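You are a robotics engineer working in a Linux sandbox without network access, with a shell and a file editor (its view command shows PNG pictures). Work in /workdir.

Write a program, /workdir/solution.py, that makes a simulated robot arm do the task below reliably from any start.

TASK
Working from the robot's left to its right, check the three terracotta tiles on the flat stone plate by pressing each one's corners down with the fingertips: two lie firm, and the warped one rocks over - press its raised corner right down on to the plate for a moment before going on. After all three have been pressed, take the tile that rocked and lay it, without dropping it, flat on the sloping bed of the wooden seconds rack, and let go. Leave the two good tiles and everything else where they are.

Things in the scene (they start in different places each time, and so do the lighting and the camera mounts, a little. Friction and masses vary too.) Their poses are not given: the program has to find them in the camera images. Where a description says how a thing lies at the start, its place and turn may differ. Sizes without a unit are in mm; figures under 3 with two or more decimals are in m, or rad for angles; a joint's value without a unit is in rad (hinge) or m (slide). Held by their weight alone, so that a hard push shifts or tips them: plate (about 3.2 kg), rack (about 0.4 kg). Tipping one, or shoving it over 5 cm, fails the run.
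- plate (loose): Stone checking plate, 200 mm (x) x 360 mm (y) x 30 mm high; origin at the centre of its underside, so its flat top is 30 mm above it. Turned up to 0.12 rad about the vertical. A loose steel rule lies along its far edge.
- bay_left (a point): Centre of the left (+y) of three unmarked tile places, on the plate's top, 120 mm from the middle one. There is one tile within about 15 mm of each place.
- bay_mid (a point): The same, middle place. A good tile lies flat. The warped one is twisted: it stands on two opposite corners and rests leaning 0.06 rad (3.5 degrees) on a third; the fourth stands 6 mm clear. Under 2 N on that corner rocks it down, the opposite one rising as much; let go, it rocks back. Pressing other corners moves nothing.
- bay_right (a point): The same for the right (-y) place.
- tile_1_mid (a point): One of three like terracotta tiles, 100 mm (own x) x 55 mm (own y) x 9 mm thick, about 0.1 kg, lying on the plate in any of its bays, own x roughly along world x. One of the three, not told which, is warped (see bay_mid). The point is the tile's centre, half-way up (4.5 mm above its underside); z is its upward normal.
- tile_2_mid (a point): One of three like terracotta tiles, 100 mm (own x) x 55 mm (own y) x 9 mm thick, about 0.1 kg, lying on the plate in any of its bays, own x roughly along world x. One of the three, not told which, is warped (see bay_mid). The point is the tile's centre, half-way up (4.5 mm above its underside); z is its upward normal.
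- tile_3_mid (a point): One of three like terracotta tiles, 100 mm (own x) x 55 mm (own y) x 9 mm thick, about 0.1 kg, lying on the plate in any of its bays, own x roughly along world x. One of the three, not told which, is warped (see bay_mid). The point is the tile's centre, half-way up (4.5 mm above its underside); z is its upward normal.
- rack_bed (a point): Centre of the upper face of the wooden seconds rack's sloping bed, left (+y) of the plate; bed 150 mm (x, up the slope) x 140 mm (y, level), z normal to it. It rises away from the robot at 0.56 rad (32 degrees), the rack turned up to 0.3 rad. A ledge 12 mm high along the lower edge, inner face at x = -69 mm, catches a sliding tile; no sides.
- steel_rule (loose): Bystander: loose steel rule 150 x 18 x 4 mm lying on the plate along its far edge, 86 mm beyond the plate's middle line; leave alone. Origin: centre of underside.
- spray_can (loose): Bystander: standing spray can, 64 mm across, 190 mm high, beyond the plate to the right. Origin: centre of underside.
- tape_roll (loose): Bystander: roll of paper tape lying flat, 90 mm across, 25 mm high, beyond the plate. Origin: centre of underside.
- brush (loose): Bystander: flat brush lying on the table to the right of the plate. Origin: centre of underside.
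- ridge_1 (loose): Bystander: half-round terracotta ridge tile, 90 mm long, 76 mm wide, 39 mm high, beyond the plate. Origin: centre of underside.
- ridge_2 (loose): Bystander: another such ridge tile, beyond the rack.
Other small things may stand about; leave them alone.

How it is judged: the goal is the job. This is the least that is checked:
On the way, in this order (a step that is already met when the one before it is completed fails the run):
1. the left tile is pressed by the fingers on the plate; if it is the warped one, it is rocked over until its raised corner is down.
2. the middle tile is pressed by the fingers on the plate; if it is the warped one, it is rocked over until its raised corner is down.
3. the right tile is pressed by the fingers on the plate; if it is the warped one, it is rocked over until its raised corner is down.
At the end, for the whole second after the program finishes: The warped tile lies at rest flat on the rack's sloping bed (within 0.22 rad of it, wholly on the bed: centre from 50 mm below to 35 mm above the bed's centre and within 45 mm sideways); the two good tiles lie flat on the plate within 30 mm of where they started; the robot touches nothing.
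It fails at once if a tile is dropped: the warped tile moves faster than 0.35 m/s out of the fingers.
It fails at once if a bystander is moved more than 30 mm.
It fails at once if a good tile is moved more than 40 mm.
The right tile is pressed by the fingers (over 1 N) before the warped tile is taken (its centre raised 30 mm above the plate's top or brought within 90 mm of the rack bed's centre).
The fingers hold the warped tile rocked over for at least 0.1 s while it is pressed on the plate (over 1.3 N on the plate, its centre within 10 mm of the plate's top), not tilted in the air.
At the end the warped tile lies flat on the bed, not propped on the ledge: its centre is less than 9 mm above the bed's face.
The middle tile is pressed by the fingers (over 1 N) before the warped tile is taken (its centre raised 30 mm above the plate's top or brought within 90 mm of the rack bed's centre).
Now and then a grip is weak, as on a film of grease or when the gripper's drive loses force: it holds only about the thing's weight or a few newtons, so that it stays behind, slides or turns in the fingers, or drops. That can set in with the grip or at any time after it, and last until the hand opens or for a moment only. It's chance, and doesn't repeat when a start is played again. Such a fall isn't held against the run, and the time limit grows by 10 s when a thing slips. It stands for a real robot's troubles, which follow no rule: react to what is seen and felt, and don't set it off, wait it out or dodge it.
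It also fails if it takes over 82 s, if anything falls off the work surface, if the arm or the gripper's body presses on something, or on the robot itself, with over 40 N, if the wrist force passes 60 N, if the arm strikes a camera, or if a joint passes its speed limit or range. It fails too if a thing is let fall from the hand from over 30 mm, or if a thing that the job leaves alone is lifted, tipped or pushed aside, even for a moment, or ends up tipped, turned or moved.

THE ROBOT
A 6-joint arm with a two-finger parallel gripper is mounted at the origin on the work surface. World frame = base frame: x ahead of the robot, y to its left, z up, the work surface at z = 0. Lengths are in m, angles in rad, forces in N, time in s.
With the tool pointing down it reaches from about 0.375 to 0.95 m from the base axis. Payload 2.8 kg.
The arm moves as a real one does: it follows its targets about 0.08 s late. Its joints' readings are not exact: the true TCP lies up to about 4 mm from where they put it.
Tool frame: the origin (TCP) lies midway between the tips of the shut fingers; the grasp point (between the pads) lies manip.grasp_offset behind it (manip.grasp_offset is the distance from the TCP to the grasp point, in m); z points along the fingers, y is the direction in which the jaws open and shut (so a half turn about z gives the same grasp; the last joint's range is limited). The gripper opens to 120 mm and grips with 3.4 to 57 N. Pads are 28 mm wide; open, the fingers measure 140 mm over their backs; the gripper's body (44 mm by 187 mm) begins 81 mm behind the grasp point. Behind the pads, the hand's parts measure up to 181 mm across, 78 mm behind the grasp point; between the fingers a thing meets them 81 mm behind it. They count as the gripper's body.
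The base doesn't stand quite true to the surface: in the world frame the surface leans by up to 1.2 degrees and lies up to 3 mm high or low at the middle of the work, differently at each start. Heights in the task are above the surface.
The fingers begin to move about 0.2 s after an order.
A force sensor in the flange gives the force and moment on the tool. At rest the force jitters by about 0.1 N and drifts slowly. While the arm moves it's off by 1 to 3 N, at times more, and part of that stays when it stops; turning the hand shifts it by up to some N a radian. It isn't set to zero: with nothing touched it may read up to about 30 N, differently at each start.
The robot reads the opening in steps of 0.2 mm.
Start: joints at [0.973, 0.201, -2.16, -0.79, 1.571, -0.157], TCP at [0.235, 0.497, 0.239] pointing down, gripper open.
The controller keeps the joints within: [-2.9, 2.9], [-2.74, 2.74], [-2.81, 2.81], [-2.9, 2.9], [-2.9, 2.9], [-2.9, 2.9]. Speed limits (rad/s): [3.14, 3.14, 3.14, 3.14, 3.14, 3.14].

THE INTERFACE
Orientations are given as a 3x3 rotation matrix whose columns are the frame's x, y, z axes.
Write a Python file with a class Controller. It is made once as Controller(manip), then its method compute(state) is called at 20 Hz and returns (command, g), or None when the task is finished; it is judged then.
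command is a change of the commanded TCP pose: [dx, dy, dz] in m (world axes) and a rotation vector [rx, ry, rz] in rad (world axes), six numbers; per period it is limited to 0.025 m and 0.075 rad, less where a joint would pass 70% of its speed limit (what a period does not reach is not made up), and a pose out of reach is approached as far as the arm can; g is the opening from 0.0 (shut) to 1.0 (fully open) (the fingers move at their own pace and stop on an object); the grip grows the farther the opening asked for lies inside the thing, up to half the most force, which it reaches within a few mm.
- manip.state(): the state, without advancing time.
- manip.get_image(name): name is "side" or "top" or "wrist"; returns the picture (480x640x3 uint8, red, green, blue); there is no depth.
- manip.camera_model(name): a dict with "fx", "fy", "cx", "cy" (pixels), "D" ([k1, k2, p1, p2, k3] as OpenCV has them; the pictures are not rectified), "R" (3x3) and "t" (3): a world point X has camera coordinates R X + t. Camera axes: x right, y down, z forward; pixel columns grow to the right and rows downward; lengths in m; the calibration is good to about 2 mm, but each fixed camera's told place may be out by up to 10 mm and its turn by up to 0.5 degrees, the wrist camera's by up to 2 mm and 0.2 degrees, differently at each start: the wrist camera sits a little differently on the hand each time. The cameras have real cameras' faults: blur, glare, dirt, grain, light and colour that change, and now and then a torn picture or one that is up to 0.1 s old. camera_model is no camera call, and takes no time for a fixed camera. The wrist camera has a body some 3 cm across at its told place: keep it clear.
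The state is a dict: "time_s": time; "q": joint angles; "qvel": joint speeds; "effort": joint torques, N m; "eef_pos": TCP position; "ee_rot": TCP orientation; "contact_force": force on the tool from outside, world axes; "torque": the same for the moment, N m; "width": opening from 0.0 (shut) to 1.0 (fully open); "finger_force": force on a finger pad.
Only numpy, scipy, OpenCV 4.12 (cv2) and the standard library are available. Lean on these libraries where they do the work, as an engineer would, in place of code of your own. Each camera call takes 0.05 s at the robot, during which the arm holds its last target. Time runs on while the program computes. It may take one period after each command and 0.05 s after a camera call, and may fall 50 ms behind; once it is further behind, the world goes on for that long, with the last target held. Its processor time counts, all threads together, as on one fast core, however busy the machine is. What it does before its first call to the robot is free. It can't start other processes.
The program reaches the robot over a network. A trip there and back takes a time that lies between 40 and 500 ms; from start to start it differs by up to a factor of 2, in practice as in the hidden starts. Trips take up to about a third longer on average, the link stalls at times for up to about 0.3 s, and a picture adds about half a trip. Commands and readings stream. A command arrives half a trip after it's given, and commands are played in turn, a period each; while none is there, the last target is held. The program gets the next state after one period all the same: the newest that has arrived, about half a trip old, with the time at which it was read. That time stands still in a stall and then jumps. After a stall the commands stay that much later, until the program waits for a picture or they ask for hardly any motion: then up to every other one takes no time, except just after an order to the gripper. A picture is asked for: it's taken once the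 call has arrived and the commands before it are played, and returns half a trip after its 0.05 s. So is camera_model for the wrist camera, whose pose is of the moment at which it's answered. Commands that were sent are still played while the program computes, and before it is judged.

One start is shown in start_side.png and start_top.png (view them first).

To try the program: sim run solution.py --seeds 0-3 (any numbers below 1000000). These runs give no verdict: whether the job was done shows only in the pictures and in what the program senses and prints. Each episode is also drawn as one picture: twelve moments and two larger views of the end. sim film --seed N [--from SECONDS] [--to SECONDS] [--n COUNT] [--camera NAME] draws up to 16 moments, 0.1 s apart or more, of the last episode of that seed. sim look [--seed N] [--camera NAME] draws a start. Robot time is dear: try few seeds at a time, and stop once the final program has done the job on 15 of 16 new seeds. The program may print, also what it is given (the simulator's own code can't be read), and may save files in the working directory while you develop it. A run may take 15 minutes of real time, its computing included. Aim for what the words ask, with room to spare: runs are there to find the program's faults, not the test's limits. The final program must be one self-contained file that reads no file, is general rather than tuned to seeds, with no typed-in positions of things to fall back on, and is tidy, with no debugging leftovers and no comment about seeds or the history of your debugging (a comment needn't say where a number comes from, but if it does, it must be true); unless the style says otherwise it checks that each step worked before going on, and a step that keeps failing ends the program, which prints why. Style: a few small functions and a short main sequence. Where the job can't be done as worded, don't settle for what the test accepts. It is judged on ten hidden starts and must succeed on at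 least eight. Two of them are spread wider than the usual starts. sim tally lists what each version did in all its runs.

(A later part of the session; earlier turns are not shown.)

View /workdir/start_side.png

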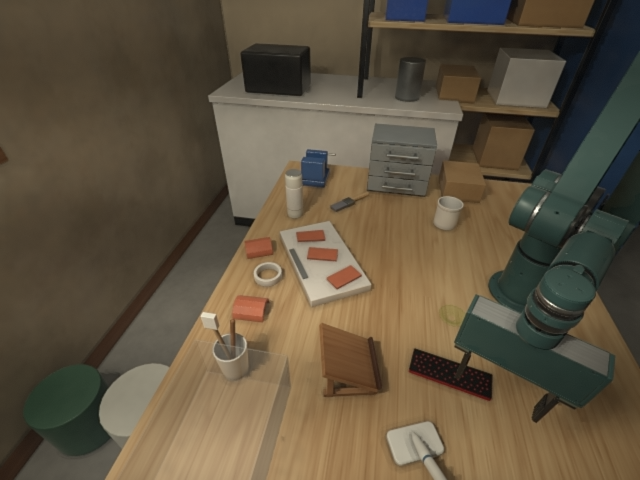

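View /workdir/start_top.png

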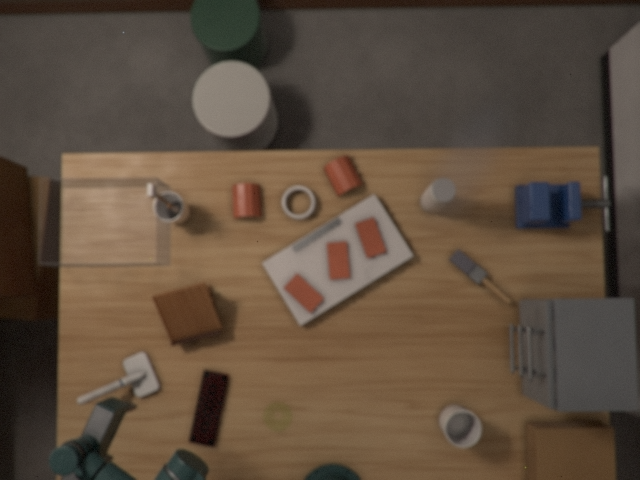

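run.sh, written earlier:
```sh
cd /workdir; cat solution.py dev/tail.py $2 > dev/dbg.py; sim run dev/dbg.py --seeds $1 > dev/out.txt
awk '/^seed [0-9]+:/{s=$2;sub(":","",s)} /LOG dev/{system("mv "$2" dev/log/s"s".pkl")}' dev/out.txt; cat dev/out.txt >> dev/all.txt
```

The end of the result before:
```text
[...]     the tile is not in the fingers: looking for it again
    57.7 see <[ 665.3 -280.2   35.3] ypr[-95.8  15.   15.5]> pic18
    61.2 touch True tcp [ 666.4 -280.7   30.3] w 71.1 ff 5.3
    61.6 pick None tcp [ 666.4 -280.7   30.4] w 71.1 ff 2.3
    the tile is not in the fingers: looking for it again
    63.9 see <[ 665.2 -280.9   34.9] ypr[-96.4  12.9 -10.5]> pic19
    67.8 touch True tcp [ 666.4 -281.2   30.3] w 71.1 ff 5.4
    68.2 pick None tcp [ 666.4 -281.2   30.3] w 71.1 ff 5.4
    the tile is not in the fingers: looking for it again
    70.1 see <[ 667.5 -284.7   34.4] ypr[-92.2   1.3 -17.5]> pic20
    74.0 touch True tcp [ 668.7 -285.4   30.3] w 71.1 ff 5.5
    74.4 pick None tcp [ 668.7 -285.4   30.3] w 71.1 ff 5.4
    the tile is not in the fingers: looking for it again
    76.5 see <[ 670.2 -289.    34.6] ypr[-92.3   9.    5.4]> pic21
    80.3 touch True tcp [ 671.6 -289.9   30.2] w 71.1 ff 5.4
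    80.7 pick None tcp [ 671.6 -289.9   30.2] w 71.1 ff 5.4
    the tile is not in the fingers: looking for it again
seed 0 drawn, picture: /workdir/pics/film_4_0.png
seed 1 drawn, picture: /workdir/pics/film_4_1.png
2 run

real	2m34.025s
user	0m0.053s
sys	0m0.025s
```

```bash
cd /workdir; cat > dev/show.py <<'E'
import sys,pickle;sys.path.insert(0,'.')
from solution import *
np.set_printoptions(precision=1,suppress=True,linewidth=200)
def load(s):
    L,P,E=pickle.load(open(f'dev/log/s{s}.pkl','rb'));V=[]
    for im,m,c,fr in P: v=View(im,m,Pose(*c));v.free=fr;v.im=im;V.append(v)
    return L,V,E
def draw(v,t,label='',size=TILE):
    im=v.im[...,::-1].copy()
    cv2.drawContours(im,cv2.findContours(1-v.free,0,2)[0],-1,(255,0,0),1)
    if t:
        for p in v.project(t[0]+BOX*size@t[1].T): cv2.circle(im,tuple((p*16).astype(int)),20,(0,255,0),-1,cv2.LINE_AA,4)
    cv2.putText(im,label,(5,470),0,.7,(0,255,255),2);return im
def mont(o,c,f='dev/a.png'):
    while len(o)%c:o.append(o[0]*0)
    cv2.imwrite(f,np.vstack([np.hstack(o[i:i+c]) for i in range(0,len(o),c)]))
if __name__=='__main__':
    o=[]
    for a in sys.argv[1:]:
        s,ids=a.split(':');L,V,E=load(s);ev={e[0]:e for e in E}
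        for i in map(int,ids.split(',')):
            i%=len(V);e=ev.get(i);r=e and e[3]
            o.append(draw(V[i],r if r and len(r)==2 else None,f'{s}:{i}',np.array([.15,.14,0]) if e and e[1]=='see_bed' else TILE))
    mont(o,3)
E
python3 dev/show.py 1:1,12,13,14,15,16,7,8,9 0:3,4,5
python3 - <<'E'
import sys;sys.path.insert(0,'dev')
from show import *
L,V,E=load(0)
for st,p in L:
    if 24.3<st['time_s']<31.2: print('%.2f'%st['time_s'],p*1000,st['eef_pos']*1000,st['contact_force'],round(st['finger_force'],1),round(abs(st['qvel']).max(),3))
E
```

View /workdir/dev/a.png

```text
Traceback (most recent call last):
  File "/workdir/dev/show.py", line 20, in <module>
    s,ids=a.split(':');L,V,E=load(s);ev={e[0]:e for e in E}
                             ~~~~^^^
  File "/workdir/dev/show.py", line 5, in load
    L,P,E=pickle.load(open(f'dev/log/s{s}.pkl','rb'));V=[]
                      ~~~~^^^^^^^^^^^^^^^^^^^^^^^^^^
FileNotFoundError: [Errno 2] No such file or directory: 'dev/log/s1.pkl'
Traceback (most recent call last):
  File "<stdin>", line 3, in <module>
  File "/workdir/dev/show.py", line 5, in load
    L,P,E=pickle.load(open(f'dev/log/s{s}.pkl','rb'));V=[]
                      ~~~~^^^^^^^^^^^^^^^^^^^^^^^^^^
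FileNotFoundError: [Errno 2] No such file or directory: 'dev/log/s0.pkl'
```

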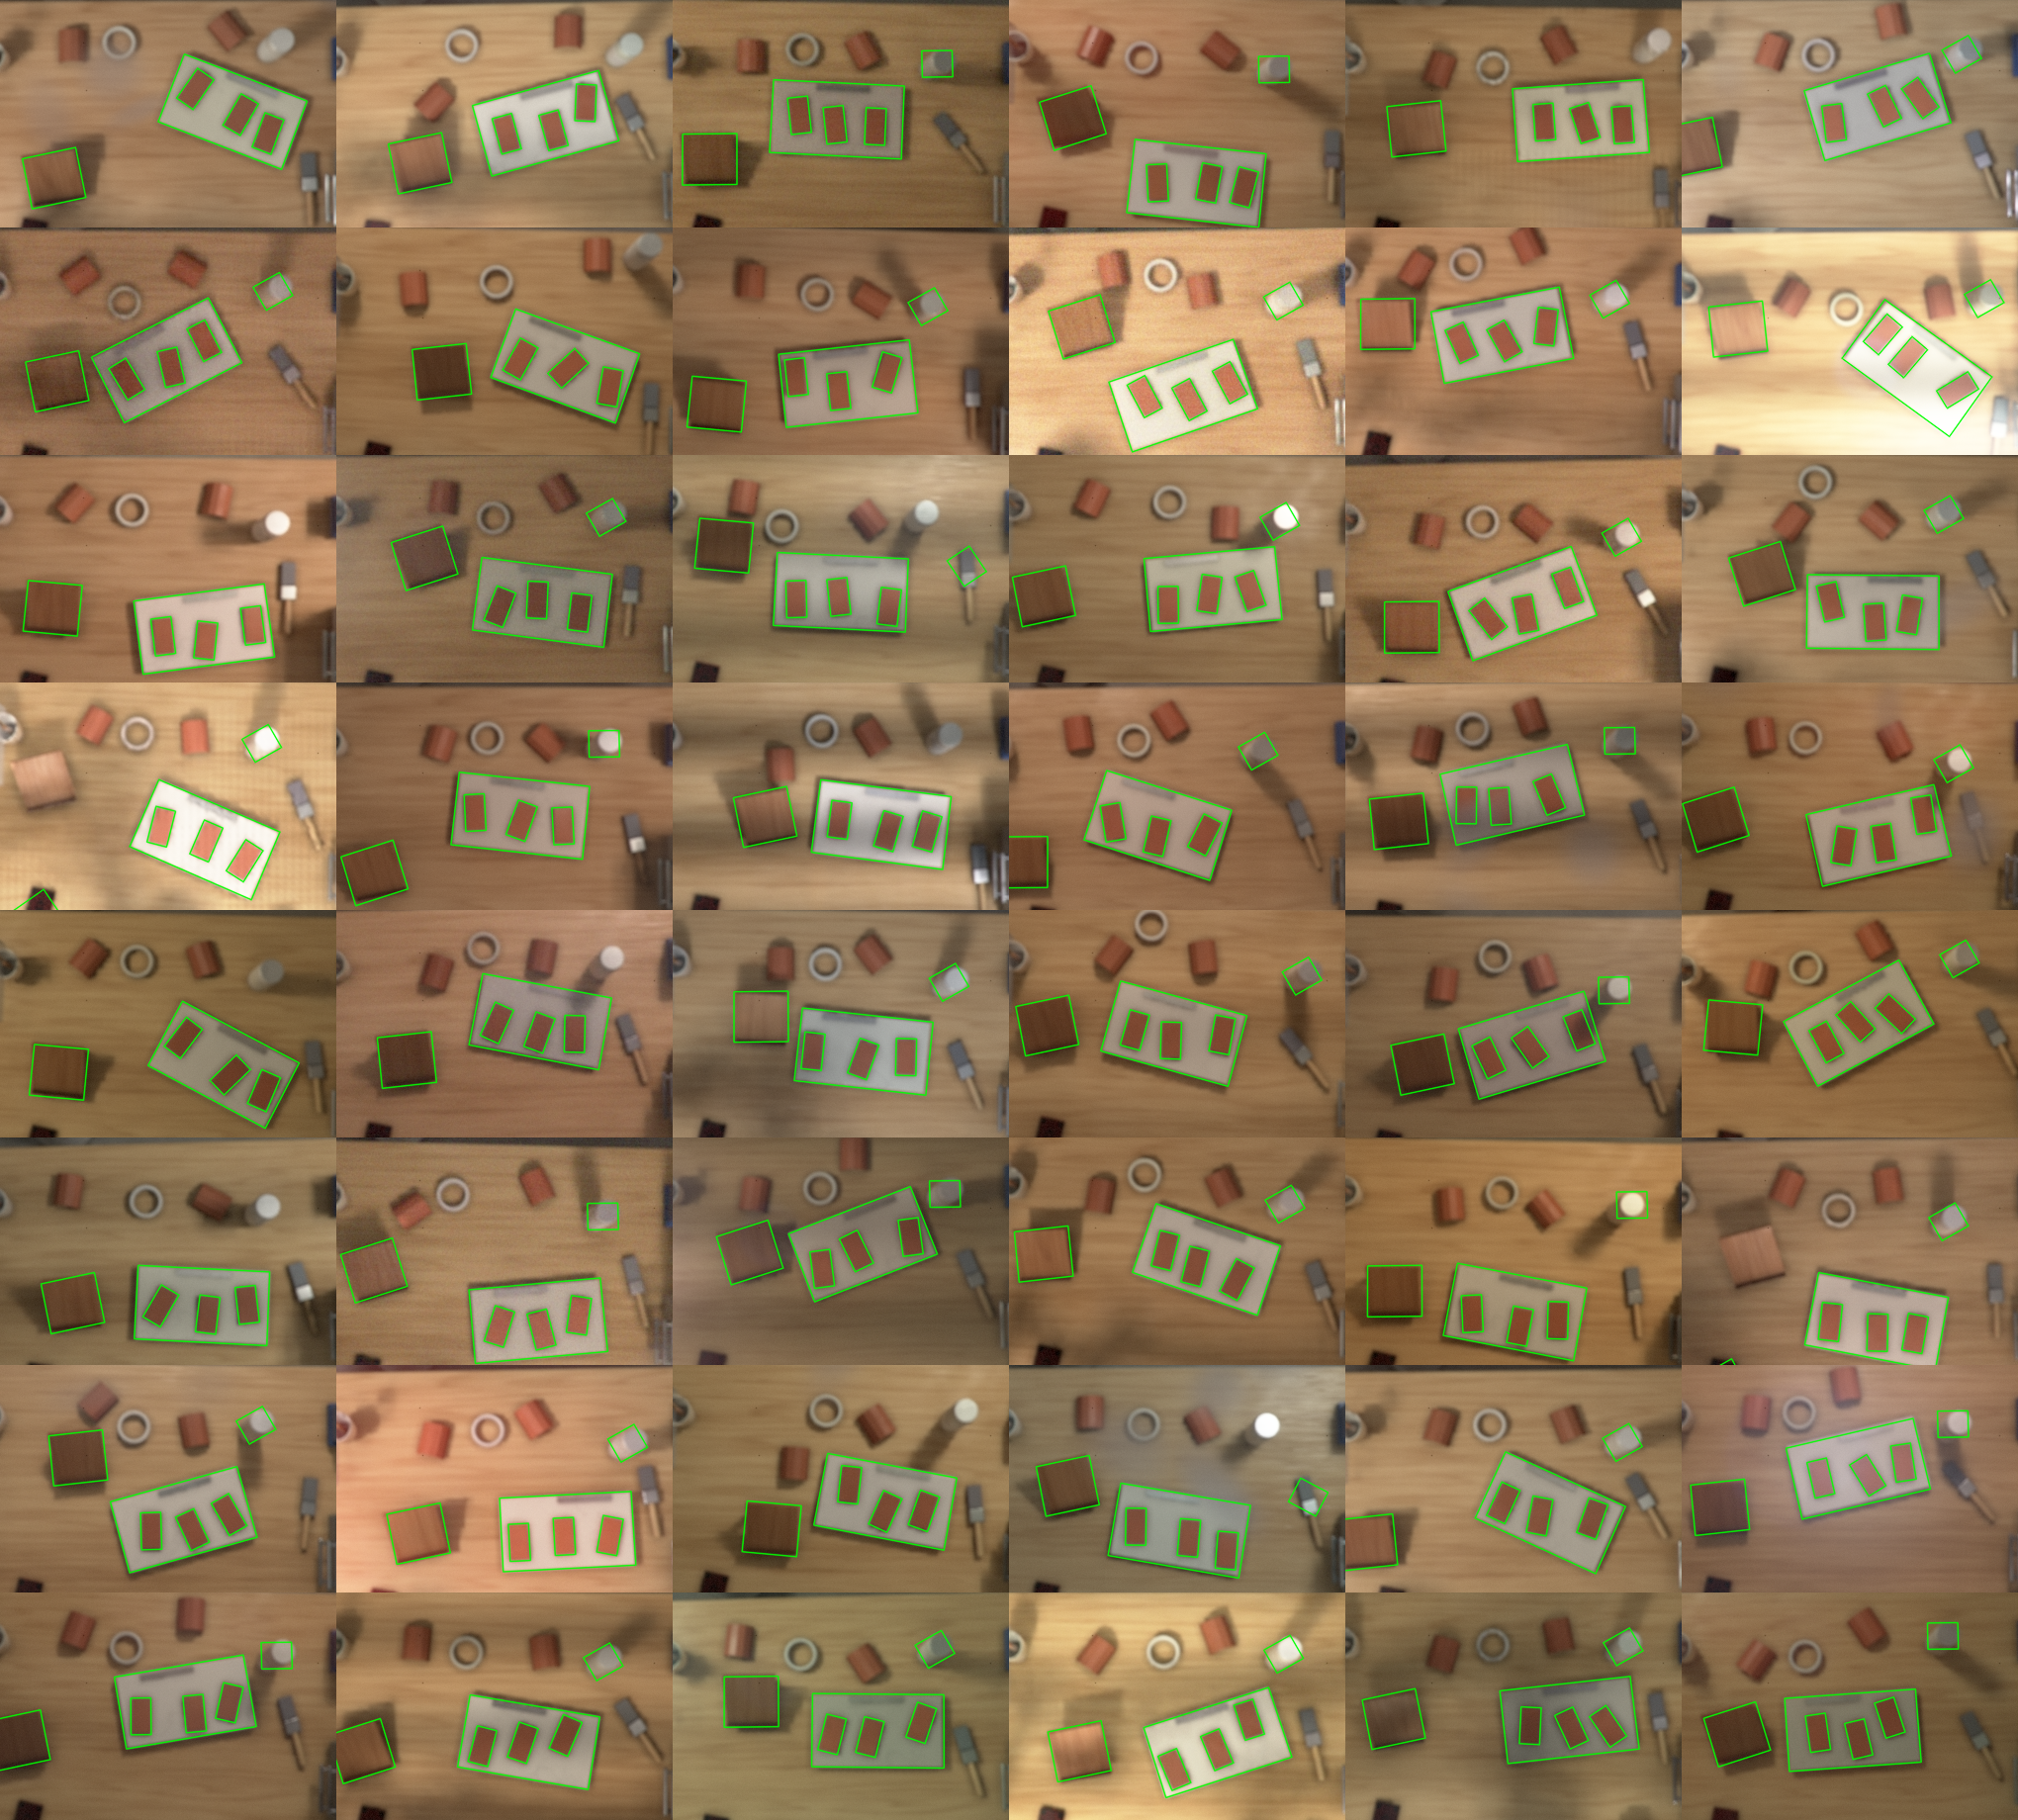

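```bash
cd /workdir; python3 - <<'E'
s=open('solution.py').read()
s=s.replace('''        closing = opening < self.width
''','').replace('''closing and self.state["finger_force"] > 3:''','''opening < TILE[1] and self.holds_tile():''').replace("have stopped on something","have stopped on the tile")
open('solution.py','w').write(s)
s=open('dev/tail.py').read()
s=s.replace("if r is None:\n            n=","if r is None or st['time_s']>80 and not hasattr(s,'sv'):\n            s.sv=1;n=")
open('dev/tail.py','w').write(s)
E
cat > dev/pre.py <<'E'
_t=Arm.touch
def t2(s,*a):
    if s.width<.01: s.view()
    return (yield from _t(s,*a))
Arm.touch=t2
ROCKED=0
E
bash dev/run.sh 0-1 dev/pre.py; grep -A14 -E "^seed|right tile" dev/out.txt | grep -v -E "^ +[0-9]{1}\.[0-9] |^ +1[0-9]\."
python3 - <<'E'
import sys;sys.path.insert(0,'dev')
from show import *
L,V,E=load(0)
for st,p in L:
    if 26<st['time_s']<31.2: print('%.2f'%st['time_s'],p*1000,st['eef_pos']*1000,st['contact_force'],round(st['finger_force'],1),round(abs(st['qvel']).max(),3))
E
python3 dev/show.py 0:1,2,3,4,5,6,7,8,9,10,-2,-1
```

View /workdir/dev/a.png

```text
seed 0: ran (80.09 s, 0.29 s of it while the program computed)
  peaks (forces smoothed over 0.04 s; joint_speed as a share of its limit): {'wrist_N': 14.88, 'joint_speed': 0.5}
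  printed:
    20.1 see <[ 700.1 -128.    37.2] ypr[-608.8  -31.9   32.9]> pic10
    left tile: rocked by 0.066 rad
--
    right tile: rocked by 0.050 rad
    54.7 see <[ 698.5 -127.6   36.5] ypr[-610.5  -16.2    4.2]> pic29
    59.3 touch True tcp [ 700.7 -128.5   32. ] w 71.1 ff 4.6
    60.1 pick <[-2.3 -0.   4.7] ypr[ 0.5  5.3 -3.7]> tcp [ 700.9 -128.4   31.9] w 55.1 ff 8.3
    60.9 carry None tcp [ 699.1 -127.9   48.3] w 42.9 ff 0.0
    the tile is not in the fingers: looking for it again
    63.4 see <[ 699.  -129.8   36. ] ypr[-644.1   24.5   17.2]> pic30
    67.5 touch True tcp [ 702.  -130.    31.9] w 71.1 ff 5.7
    68.3 pick <[-0.4 -0.   3.9] ypr[-0.8 -1.1 -0.4]> tcp [ 699.8 -129.3   32. ] w 54.6 ff 28.5
    72.6 see <[439.  248.1  99.6] ypr[ 166.5 -560.8   -2.3]> pic31
    72.6 carry <[ 0.2 -1.9  3.3] ypr[ 9.3 -2.7  4. ]> tcp [440.2 250.2  96.7] w 54.6 ff 28.5
    75.0 touch True tcp [449.4 254.9  78.5] w 54.6 ff 28.5
    75.6 lay <[458.4 253.3  82.5] ypr[ 155. -560.    0.]> pic31
    78.7 see <[440.4 249.1  79.7] ypr[ 141.2 -428.6   44.9]> pic32
    the warped tile lies on the rack
--
seed 1: ran (68.95 s, 0.4 s of it while the program computed)
  peaks (forces smoothed over 0.04 s; joint_speed as a share of its limit): {'wrist_N': 14.93, 'joint_speed': 0.45}
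  printed:
    left tile: rocked by 0.041 rad
--
    right tile: rocked by 0.184 rad
    52.1 see <[ 663.1 -275.6   35.1] ypr[-94.    5.9  -5.6]> pic29
    56.0 touch True tcp [ 664.2 -276.6   30.3] w 71.1 ff 5.7
    56.8 pick <[-0.9  0.   4.7] ypr[1.9 4.6 5.5]> tcp [ 663.8 -278.2   30.3] w 54.6 ff 32.5
    61.2 see <[483.1 180.8 100. ] ypr[ 199.1 -560.1   -1.2]> pic30
    61.2 carry <[-0.4 -0.1  5.8] ypr[12.7  2.8 10.3]> tcp [486.4 181.5  95.3] w 54.6 ff 28.5
    64.0 touch True tcp [498.  182.9  74.6] w 54.6 ff 31.5
    64.6 lay <[502.3 183.9  78.8] ypr[ 185. -560.   -0.]> pic30
    67.5 see <[483.5 185.5  74.1] ypr[ 185.5 -542.4   -2.2]> pic31
    the warped tile lies on the rack
    LOG dev/log/14829.pkl
seed 0 drawn, picture: /workdir/pics/film_6_0.png
seed 1 drawn, picture: /workdir/pics/film_6_1.png
2 run
26.07 [ 601.2 -214.5   39.1] [ 602.  -214.8   39.6] [ 4.6  1.4 -0.1] 7.2 0.001
26.12 [ 601.2 -214.5   42. ] [ 602.  -214.8   39.6] [ 4.5  1.5 -0.1] 7.2 0.002
26.18 [ 601.2 -214.5   45.6] [ 602.  -214.8   39.6] [ 4.5  1.5 -0.1] 7.2 0.001
26.23 [ 601.2 -214.5   48.5] [ 602.  -214.8   39.6] [4.5 1.5 0. ] 7.2 0.001
26.27 [ 601.2 -214.5   49.6] [ 602.  -214.8   39.6] [ 4.4  1.3 -0.1] 7.2 0.001
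26.33 [ 602.2 -215.    49.6] [ 602.  -214.8   39.6] [ 4.6  1.4 -0.1] 7.1 0.001
26.38 [ 605.1 -216.6   49.5] [ 601.9 -214.8   39.7] [ 9.2 -1.  -8.6] 2.7 0.086
26.42 [ 609.7 -219.2   49.4] [ 600.3 -214.4   39.8] [  7.1  -1.2 -14.8] 0.0 0.233
26.47 [ 615.8 -222.6   49.2] [ 599.5 -213.7   41.5] [  6.9  -0.1 -16.2] 0.0 0.138
26.51 [ 623.  -226.6   49. ] [ 600.8 -214.2   44.7] [  7.3   0.4 -14.2] 0.0 0.129
26.58 [ 630.9 -231.    48.7] [ 601.1 -214.7   46.6] [  6.5  -0.6 -13.7] 0.0 0.157
26.63 [ 639.1 -235.5   48.5] [ 601.  -214.3   44.9] [  5.2   1.4 -17.3] 0.0 0.259
26.68 [ 647.  -239.9   48.3] [ 604.7 -216.4   46.5] [  4.2   2.  -16.1] 0.0 0.382
26.73 [ 654.2 -243.9   48.1] [ 615.  -221.7   50.8] [  6.8  -1.2 -13.5] 0.0 0.5
26.78 [ 660.3 -247.3   47.9] [ 622.7 -225.7   51.3] [  6.   -0.8 -14.4] 0.0 0.531
26.82 [ 664.9 -249.9   47.7] [ 627.5 -228.2   50.7] [  5.1  -0.2 -14.8] 0.0 0.552
26.88 [ 667.8 -251.5   47.7] [ 638.  -233.8   50.1] [  5.9   0.6 -15.1] 0.0 0.589
26.92 [ 668.8 -252.    47.6] [ 643.4 -236.9   49.9] [  6.9   0.7 -15.3] 0.0 0.579
26.92 [ 668.8 -252.    47.6] [ 643.4 -236.9   49.9] [  6.9   0.7 -15.3] 0.0 0.579
26.92 [ 668.8 -252.    47.6] [ 643.4 -236.9   49.9] [  6.9   0.7 -15.3] 0.0 0.579
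26.92 [ 668.8 -252.    47.6] [ 643.4 -236.9   49.9] [  6.9   0.7 -15.3] 0.0 0.579
27.12 [ 668.8 -252.    47.6] [ 665.4 -249.7   49.3] [  7.7  -0.6 -14.7] 0.0 0.037
27.18 [ 668.8 -252.    47.6] [ 664.8 -249.3   48.5] [  6.8   0.  -14.5] 0.0 0.034
27.22 [ 668.8 -252.    47.6] [ 664.4 -248.9   47.9] [  6.8   0.4 -15.2] 0.0 0.018
27.27 [ 668.8 -252.    47.6] [ 664.8 -249.3   47.4] [  6.4   0.3 -15.1] 0.0 0.149
27.32 [ 668.8 -252.    47.6] [ 666.8 -250.3   47. ] [  7.9   0.4 -15.3] 0.0 0.117
27.38 [ 668.8 -252.    47.6] [ 668.1 -251.2   47.1] [  7.3  -0.2 -14.9] 0.0 0.032
27.43 [ 668.8 -252.    47.6] [ 668.1 -251.5   47.1] [  7.1   0.1 -14.5] 0.0 0.007
27.48 [ 667.8 -251.5   46.7] [ 667.8 -251.5   46.7] [  6.6   0.3 -14.6] 0.0 0.009
27.79 [ 667.8 -251.5   46.7] [ 667.6 -251.6   46.3] [  7.    0.2 -14.7] 0.0 0.001
27.83 [ 667.8 -251.5   46.1] [ 667.7 -251.6   46.3] [  6.5   0.4 -14.9] 0.0 0.024
27.88 [ 667.8 -251.5   45.5] [ 668.  -251.7   46.5] [  6.8  -0.  -14.5] 0.0 0.008
27.94 [ 667.8 -251.5   44.9] [ 668.2 -251.9   46.8] [  6.8  -0.  -14.6] 0.0 0.002
27.98 [ 667.8 -251.5   44.3] [ 668.2 -251.8   46.7] [  6.6   0.1 -14.7] 0.0 0.004
28.03 [ 667.8 -251.5   43.7] [ 668.2 -251.8   46.6] [  6.6   0.3 -14.2] 0.0 0.008
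28.07 [ 667.8 -251.5   43.1] [ 668.2 -251.8   46.3] [  7.1   0.  -13.6] 0.0 0.024
28.12 [ 667.8 -251.5   42.5] [ 667.6 -251.6   45.1] [  6.9   0.6 -14.3] 0.0 0.035
28.19 [ 667.8 -251.5   41.9] [ 667.  -251.2   43.5] [  6.7  -0.1 -14.9] 0.0 0.021
28.24 [ 667.8 -251.5   41.3] [ 666.9 -251.2   43. ] [  6.8  -0.2 -14.8] 0.0 0.019
28.28 [ 667.8 -251.5   40.7] [ 666.9 -251.2   42.5] [  6.6  -0.  -14.5] 0.0 0.027
28.34 [ 667.8 -251.5   40.1] [ 666.8 -251.1   41.6] [  7.    0.2 -14.4] 0.0 0.024
28.38 [ 667.8 -251.5   39.5] [ 666.8 -251.1   41.2] [  7.4  -0.1 -14.4] 0.0 0.043
28.42 [ 667.8 -251.5   38.9] [ 667.  -251.2   40.9] [  6.8  -0.  -14.1] 0.0 0.045
28.42 [ 667.8 -251.5   38.9] [ 667.  -251.2   40.9] [  6.8  -0.  -14.1] 0.0 0.045
28.42 [ 667.8 -251.5   38.9] [ 667.  -251.2   40.9] [  6.8  -0.  -14.1] 0.0 0.045
28.42 [ 667.8 -251.5   38.9] [ 667.  -251.2   40.9] [  6.8  -0.  -14.1] 0.0 0.045
28.42 [ 667.8 -251.5   38.9] [ 667.  -251.2   40.9] [  6.8  -0.  -14.1] 0.0 0.045
28.68 [ 667.8 -251.5   38.3] [ 667.8 -251.6   39.6] [  7.5   0.  -14.3] 0.0 0.01
28.73 [ 667.8 -251.5   37.7] [ 667.7 -251.6   39.5] [  7.4   0.2 -14.7] 0.0 0.003
28.79 [ 667.8 -251.5   37.1] [ 667.8 -251.6   39.6] [  7.3   0.1 -14.6] 0.0 0.014
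28.83 [ 667.8 -251.5   36.5] [ 668.  -251.8   39.8] [  7.1  -0.  -14.6] 0.0 0.034
28.89 [ 667.8 -251.5   37.6] [ 668.2 -251.8   39.4] [ 5.4  0.8 -7.9] 3.8 0.078
28.94 [ 667.8 -251.5   37.6] [ 668.4 -251.9   39.4] [  6.3   0.5 -10.4] 2.1 0.016
28.98 [ 667.8 -251.5   37.6] [ 668.4 -252.    39.4] [  6.6   0.1 -11.7] 1.3 0.004
29.03 [ 667.8 -251.5   37.6] [ 668.6 -252.1   39.4] [  6.1   0.4 -10.8] 1.7 0.029
29.08 [ 667.8 -251.5   37.6] [ 669.2 -252.4   39.4] [ 5.7  0.5 -8. ] 3.2 0.033
29.13 [ 667.8 -251.5   37.6] [ 669.7 -252.6   39.4] [ 5.5  0.4 -5.9] 4.3 0.036
29.19 [ 667.8 -251.5   37.6] [ 670.2 -252.9   39.4] [ 5.   0.2 -4.3] 5.1 0.008
29.24 [ 667.8 -251.5   37.6] [ 670.2 -252.9   39.4] [ 5.7  0.2 -5.7] 4.5 0.005
29.29 [ 667.8 -251.5   37.6] [ 670.2 -252.9   39.4] [ 6.  -0.  -6.1] 4.3 0.005
29.58 [ 667.8 -251.5   38.7] [ 670.2 -252.9   39.4] [ 5.9  0.2 -6.1] 4.3 0.001
29.64 [ 667.8 -251.5   41.7] [ 670.2 -252.9   39.4] [ 6.   0.2 -6.2] 4.3 0.002
29.67 [ 667.8 -251.5   45.3] [ 670.2 -252.9   39.4] [ 5.9  0.1 -6.2] 4.3 0.001
29.74 [ 667.8 -251.5   48.3] [ 670.2 -252.9   39.4] [ 6.1  0.3 -6.1] 4.3 0.001
29.79 [ 667.8 -251.5   49.4] [ 670.2 -252.9   39.4] [ 5.8  0.2 -6.3] 4.3 0.001
29.83 [ 667.3 -252.5   49.3] [ 670.2 -252.9   39.4] [ 6.3 -0.  -6.8] 4.1 0.003
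29.88 [ 665.8 -255.3   49.1] [ 669.8 -252.7   39.5] [  8.4  -0.1 -13.3] 0.8 0.102
29.94 [ 663.6 -259.5   48.9] [ 668.2 -251.8   41. ] [  6.6   0.7 -17. ] 0.0 0.152
29.98 [ 660.9 -264.7   48.6] [ 669.3 -252.3   44.7] [  7.7   0.7 -15.5] 0.0 0.146
30.03 [ 658.  -270.2   48.2] [ 671.  -253.3   49. ] [  7.8  -0.8 -13.6] 0.0 0.077
30.09 [ 655.3 -275.4   47.9] [ 670.4 -254.1   49.8] [  7.7   0.4 -14.4] 0.0 0.091
30.12 [ 653.  -279.7   47.6] [ 669.  -255.5   49.3] [  7.4   1.1 -14. ] 0.0 0.117
30.15 [ 651.6 -282.4   47.4] [ 667.4 -257.2   48.8] [  6.9   0.8 -14.3] 0.0 0.137
30.15 [ 651.1 -283.4   47.4] [ 667.4 -257.2   48.8] [  6.9   0.8 -14.3] 0.0 0.137
30.15 [ 651.1 -283.4   47.4] [ 667.4 -257.2   48.8] [  6.9   0.8 -14.3] 0.0 0.137
30.33 [ 651.1 -283.4   47.4] [ 654.6 -276.4   46.4] [  6.3  -1.7 -14.9] 0.0 0.128
30.38 [ 651.1 -283.4   47.4] [ 653.6 -278.    46.3] [  6.9  -1.2 -15.6] 0.0 0.02
30.43 [ 651.1 -283.4   47.4] [ 654.4 -276.4   46.7] [  7.9  -0.3 -15. ] 0.0 0.039
30.48 [ 651.1 -283.4   47.4] [ 654.3 -276.5   46.9] [  8.2   1.6 -14.5] 0.0 0.103
30.52 [ 651.1 -283.4   47.4] [ 652.7 -279.2   46.6] [  7.3  -0.  -14.7] 0.0 0.127
30.58 [ 651.1 -283.4   47.4] [ 650.6 -283.4   46.4] [  6.9  -1.7 -15.1] 0.0 0.065
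30.64 [ 651.1 -283.4   47.4] [ 650.5 -284.1   46.7] [  6.8  -0.2 -14.8] 0.0 0.018
30.67 [ 651.1 -283.4   47.4] [ 650.8 -283.8   46.8] [  7.1   0.1 -14.4] 0.0 0.018
30.73 [ 651.1 -283.4   47.4] [ 650.9 -283.8   46.9] [  7.    0.5 -14.5] 0.0 0.015
30.79 [ 651.1 -283.4   47.4] [ 650.7 -284.2   46.9] [  6.9  -0.  -14.5] 0.0 0.007
30.83 [ 651.1 -283.4   47.4] [ 651.  -283.9   47. ] [  7.5   0.4 -14.4] 0.0 0.012
30.89 [ 651.1 -283.4   47.4] [ 651.1 -283.9   47.1] [  7.    0.2 -14.3] 0.0 0.01
30.93 [ 650.9 -284.1   47. ] [ 650.9 -284.1   47. ] [  6.9  -0.3 -14.3] 0.0 0.009
```

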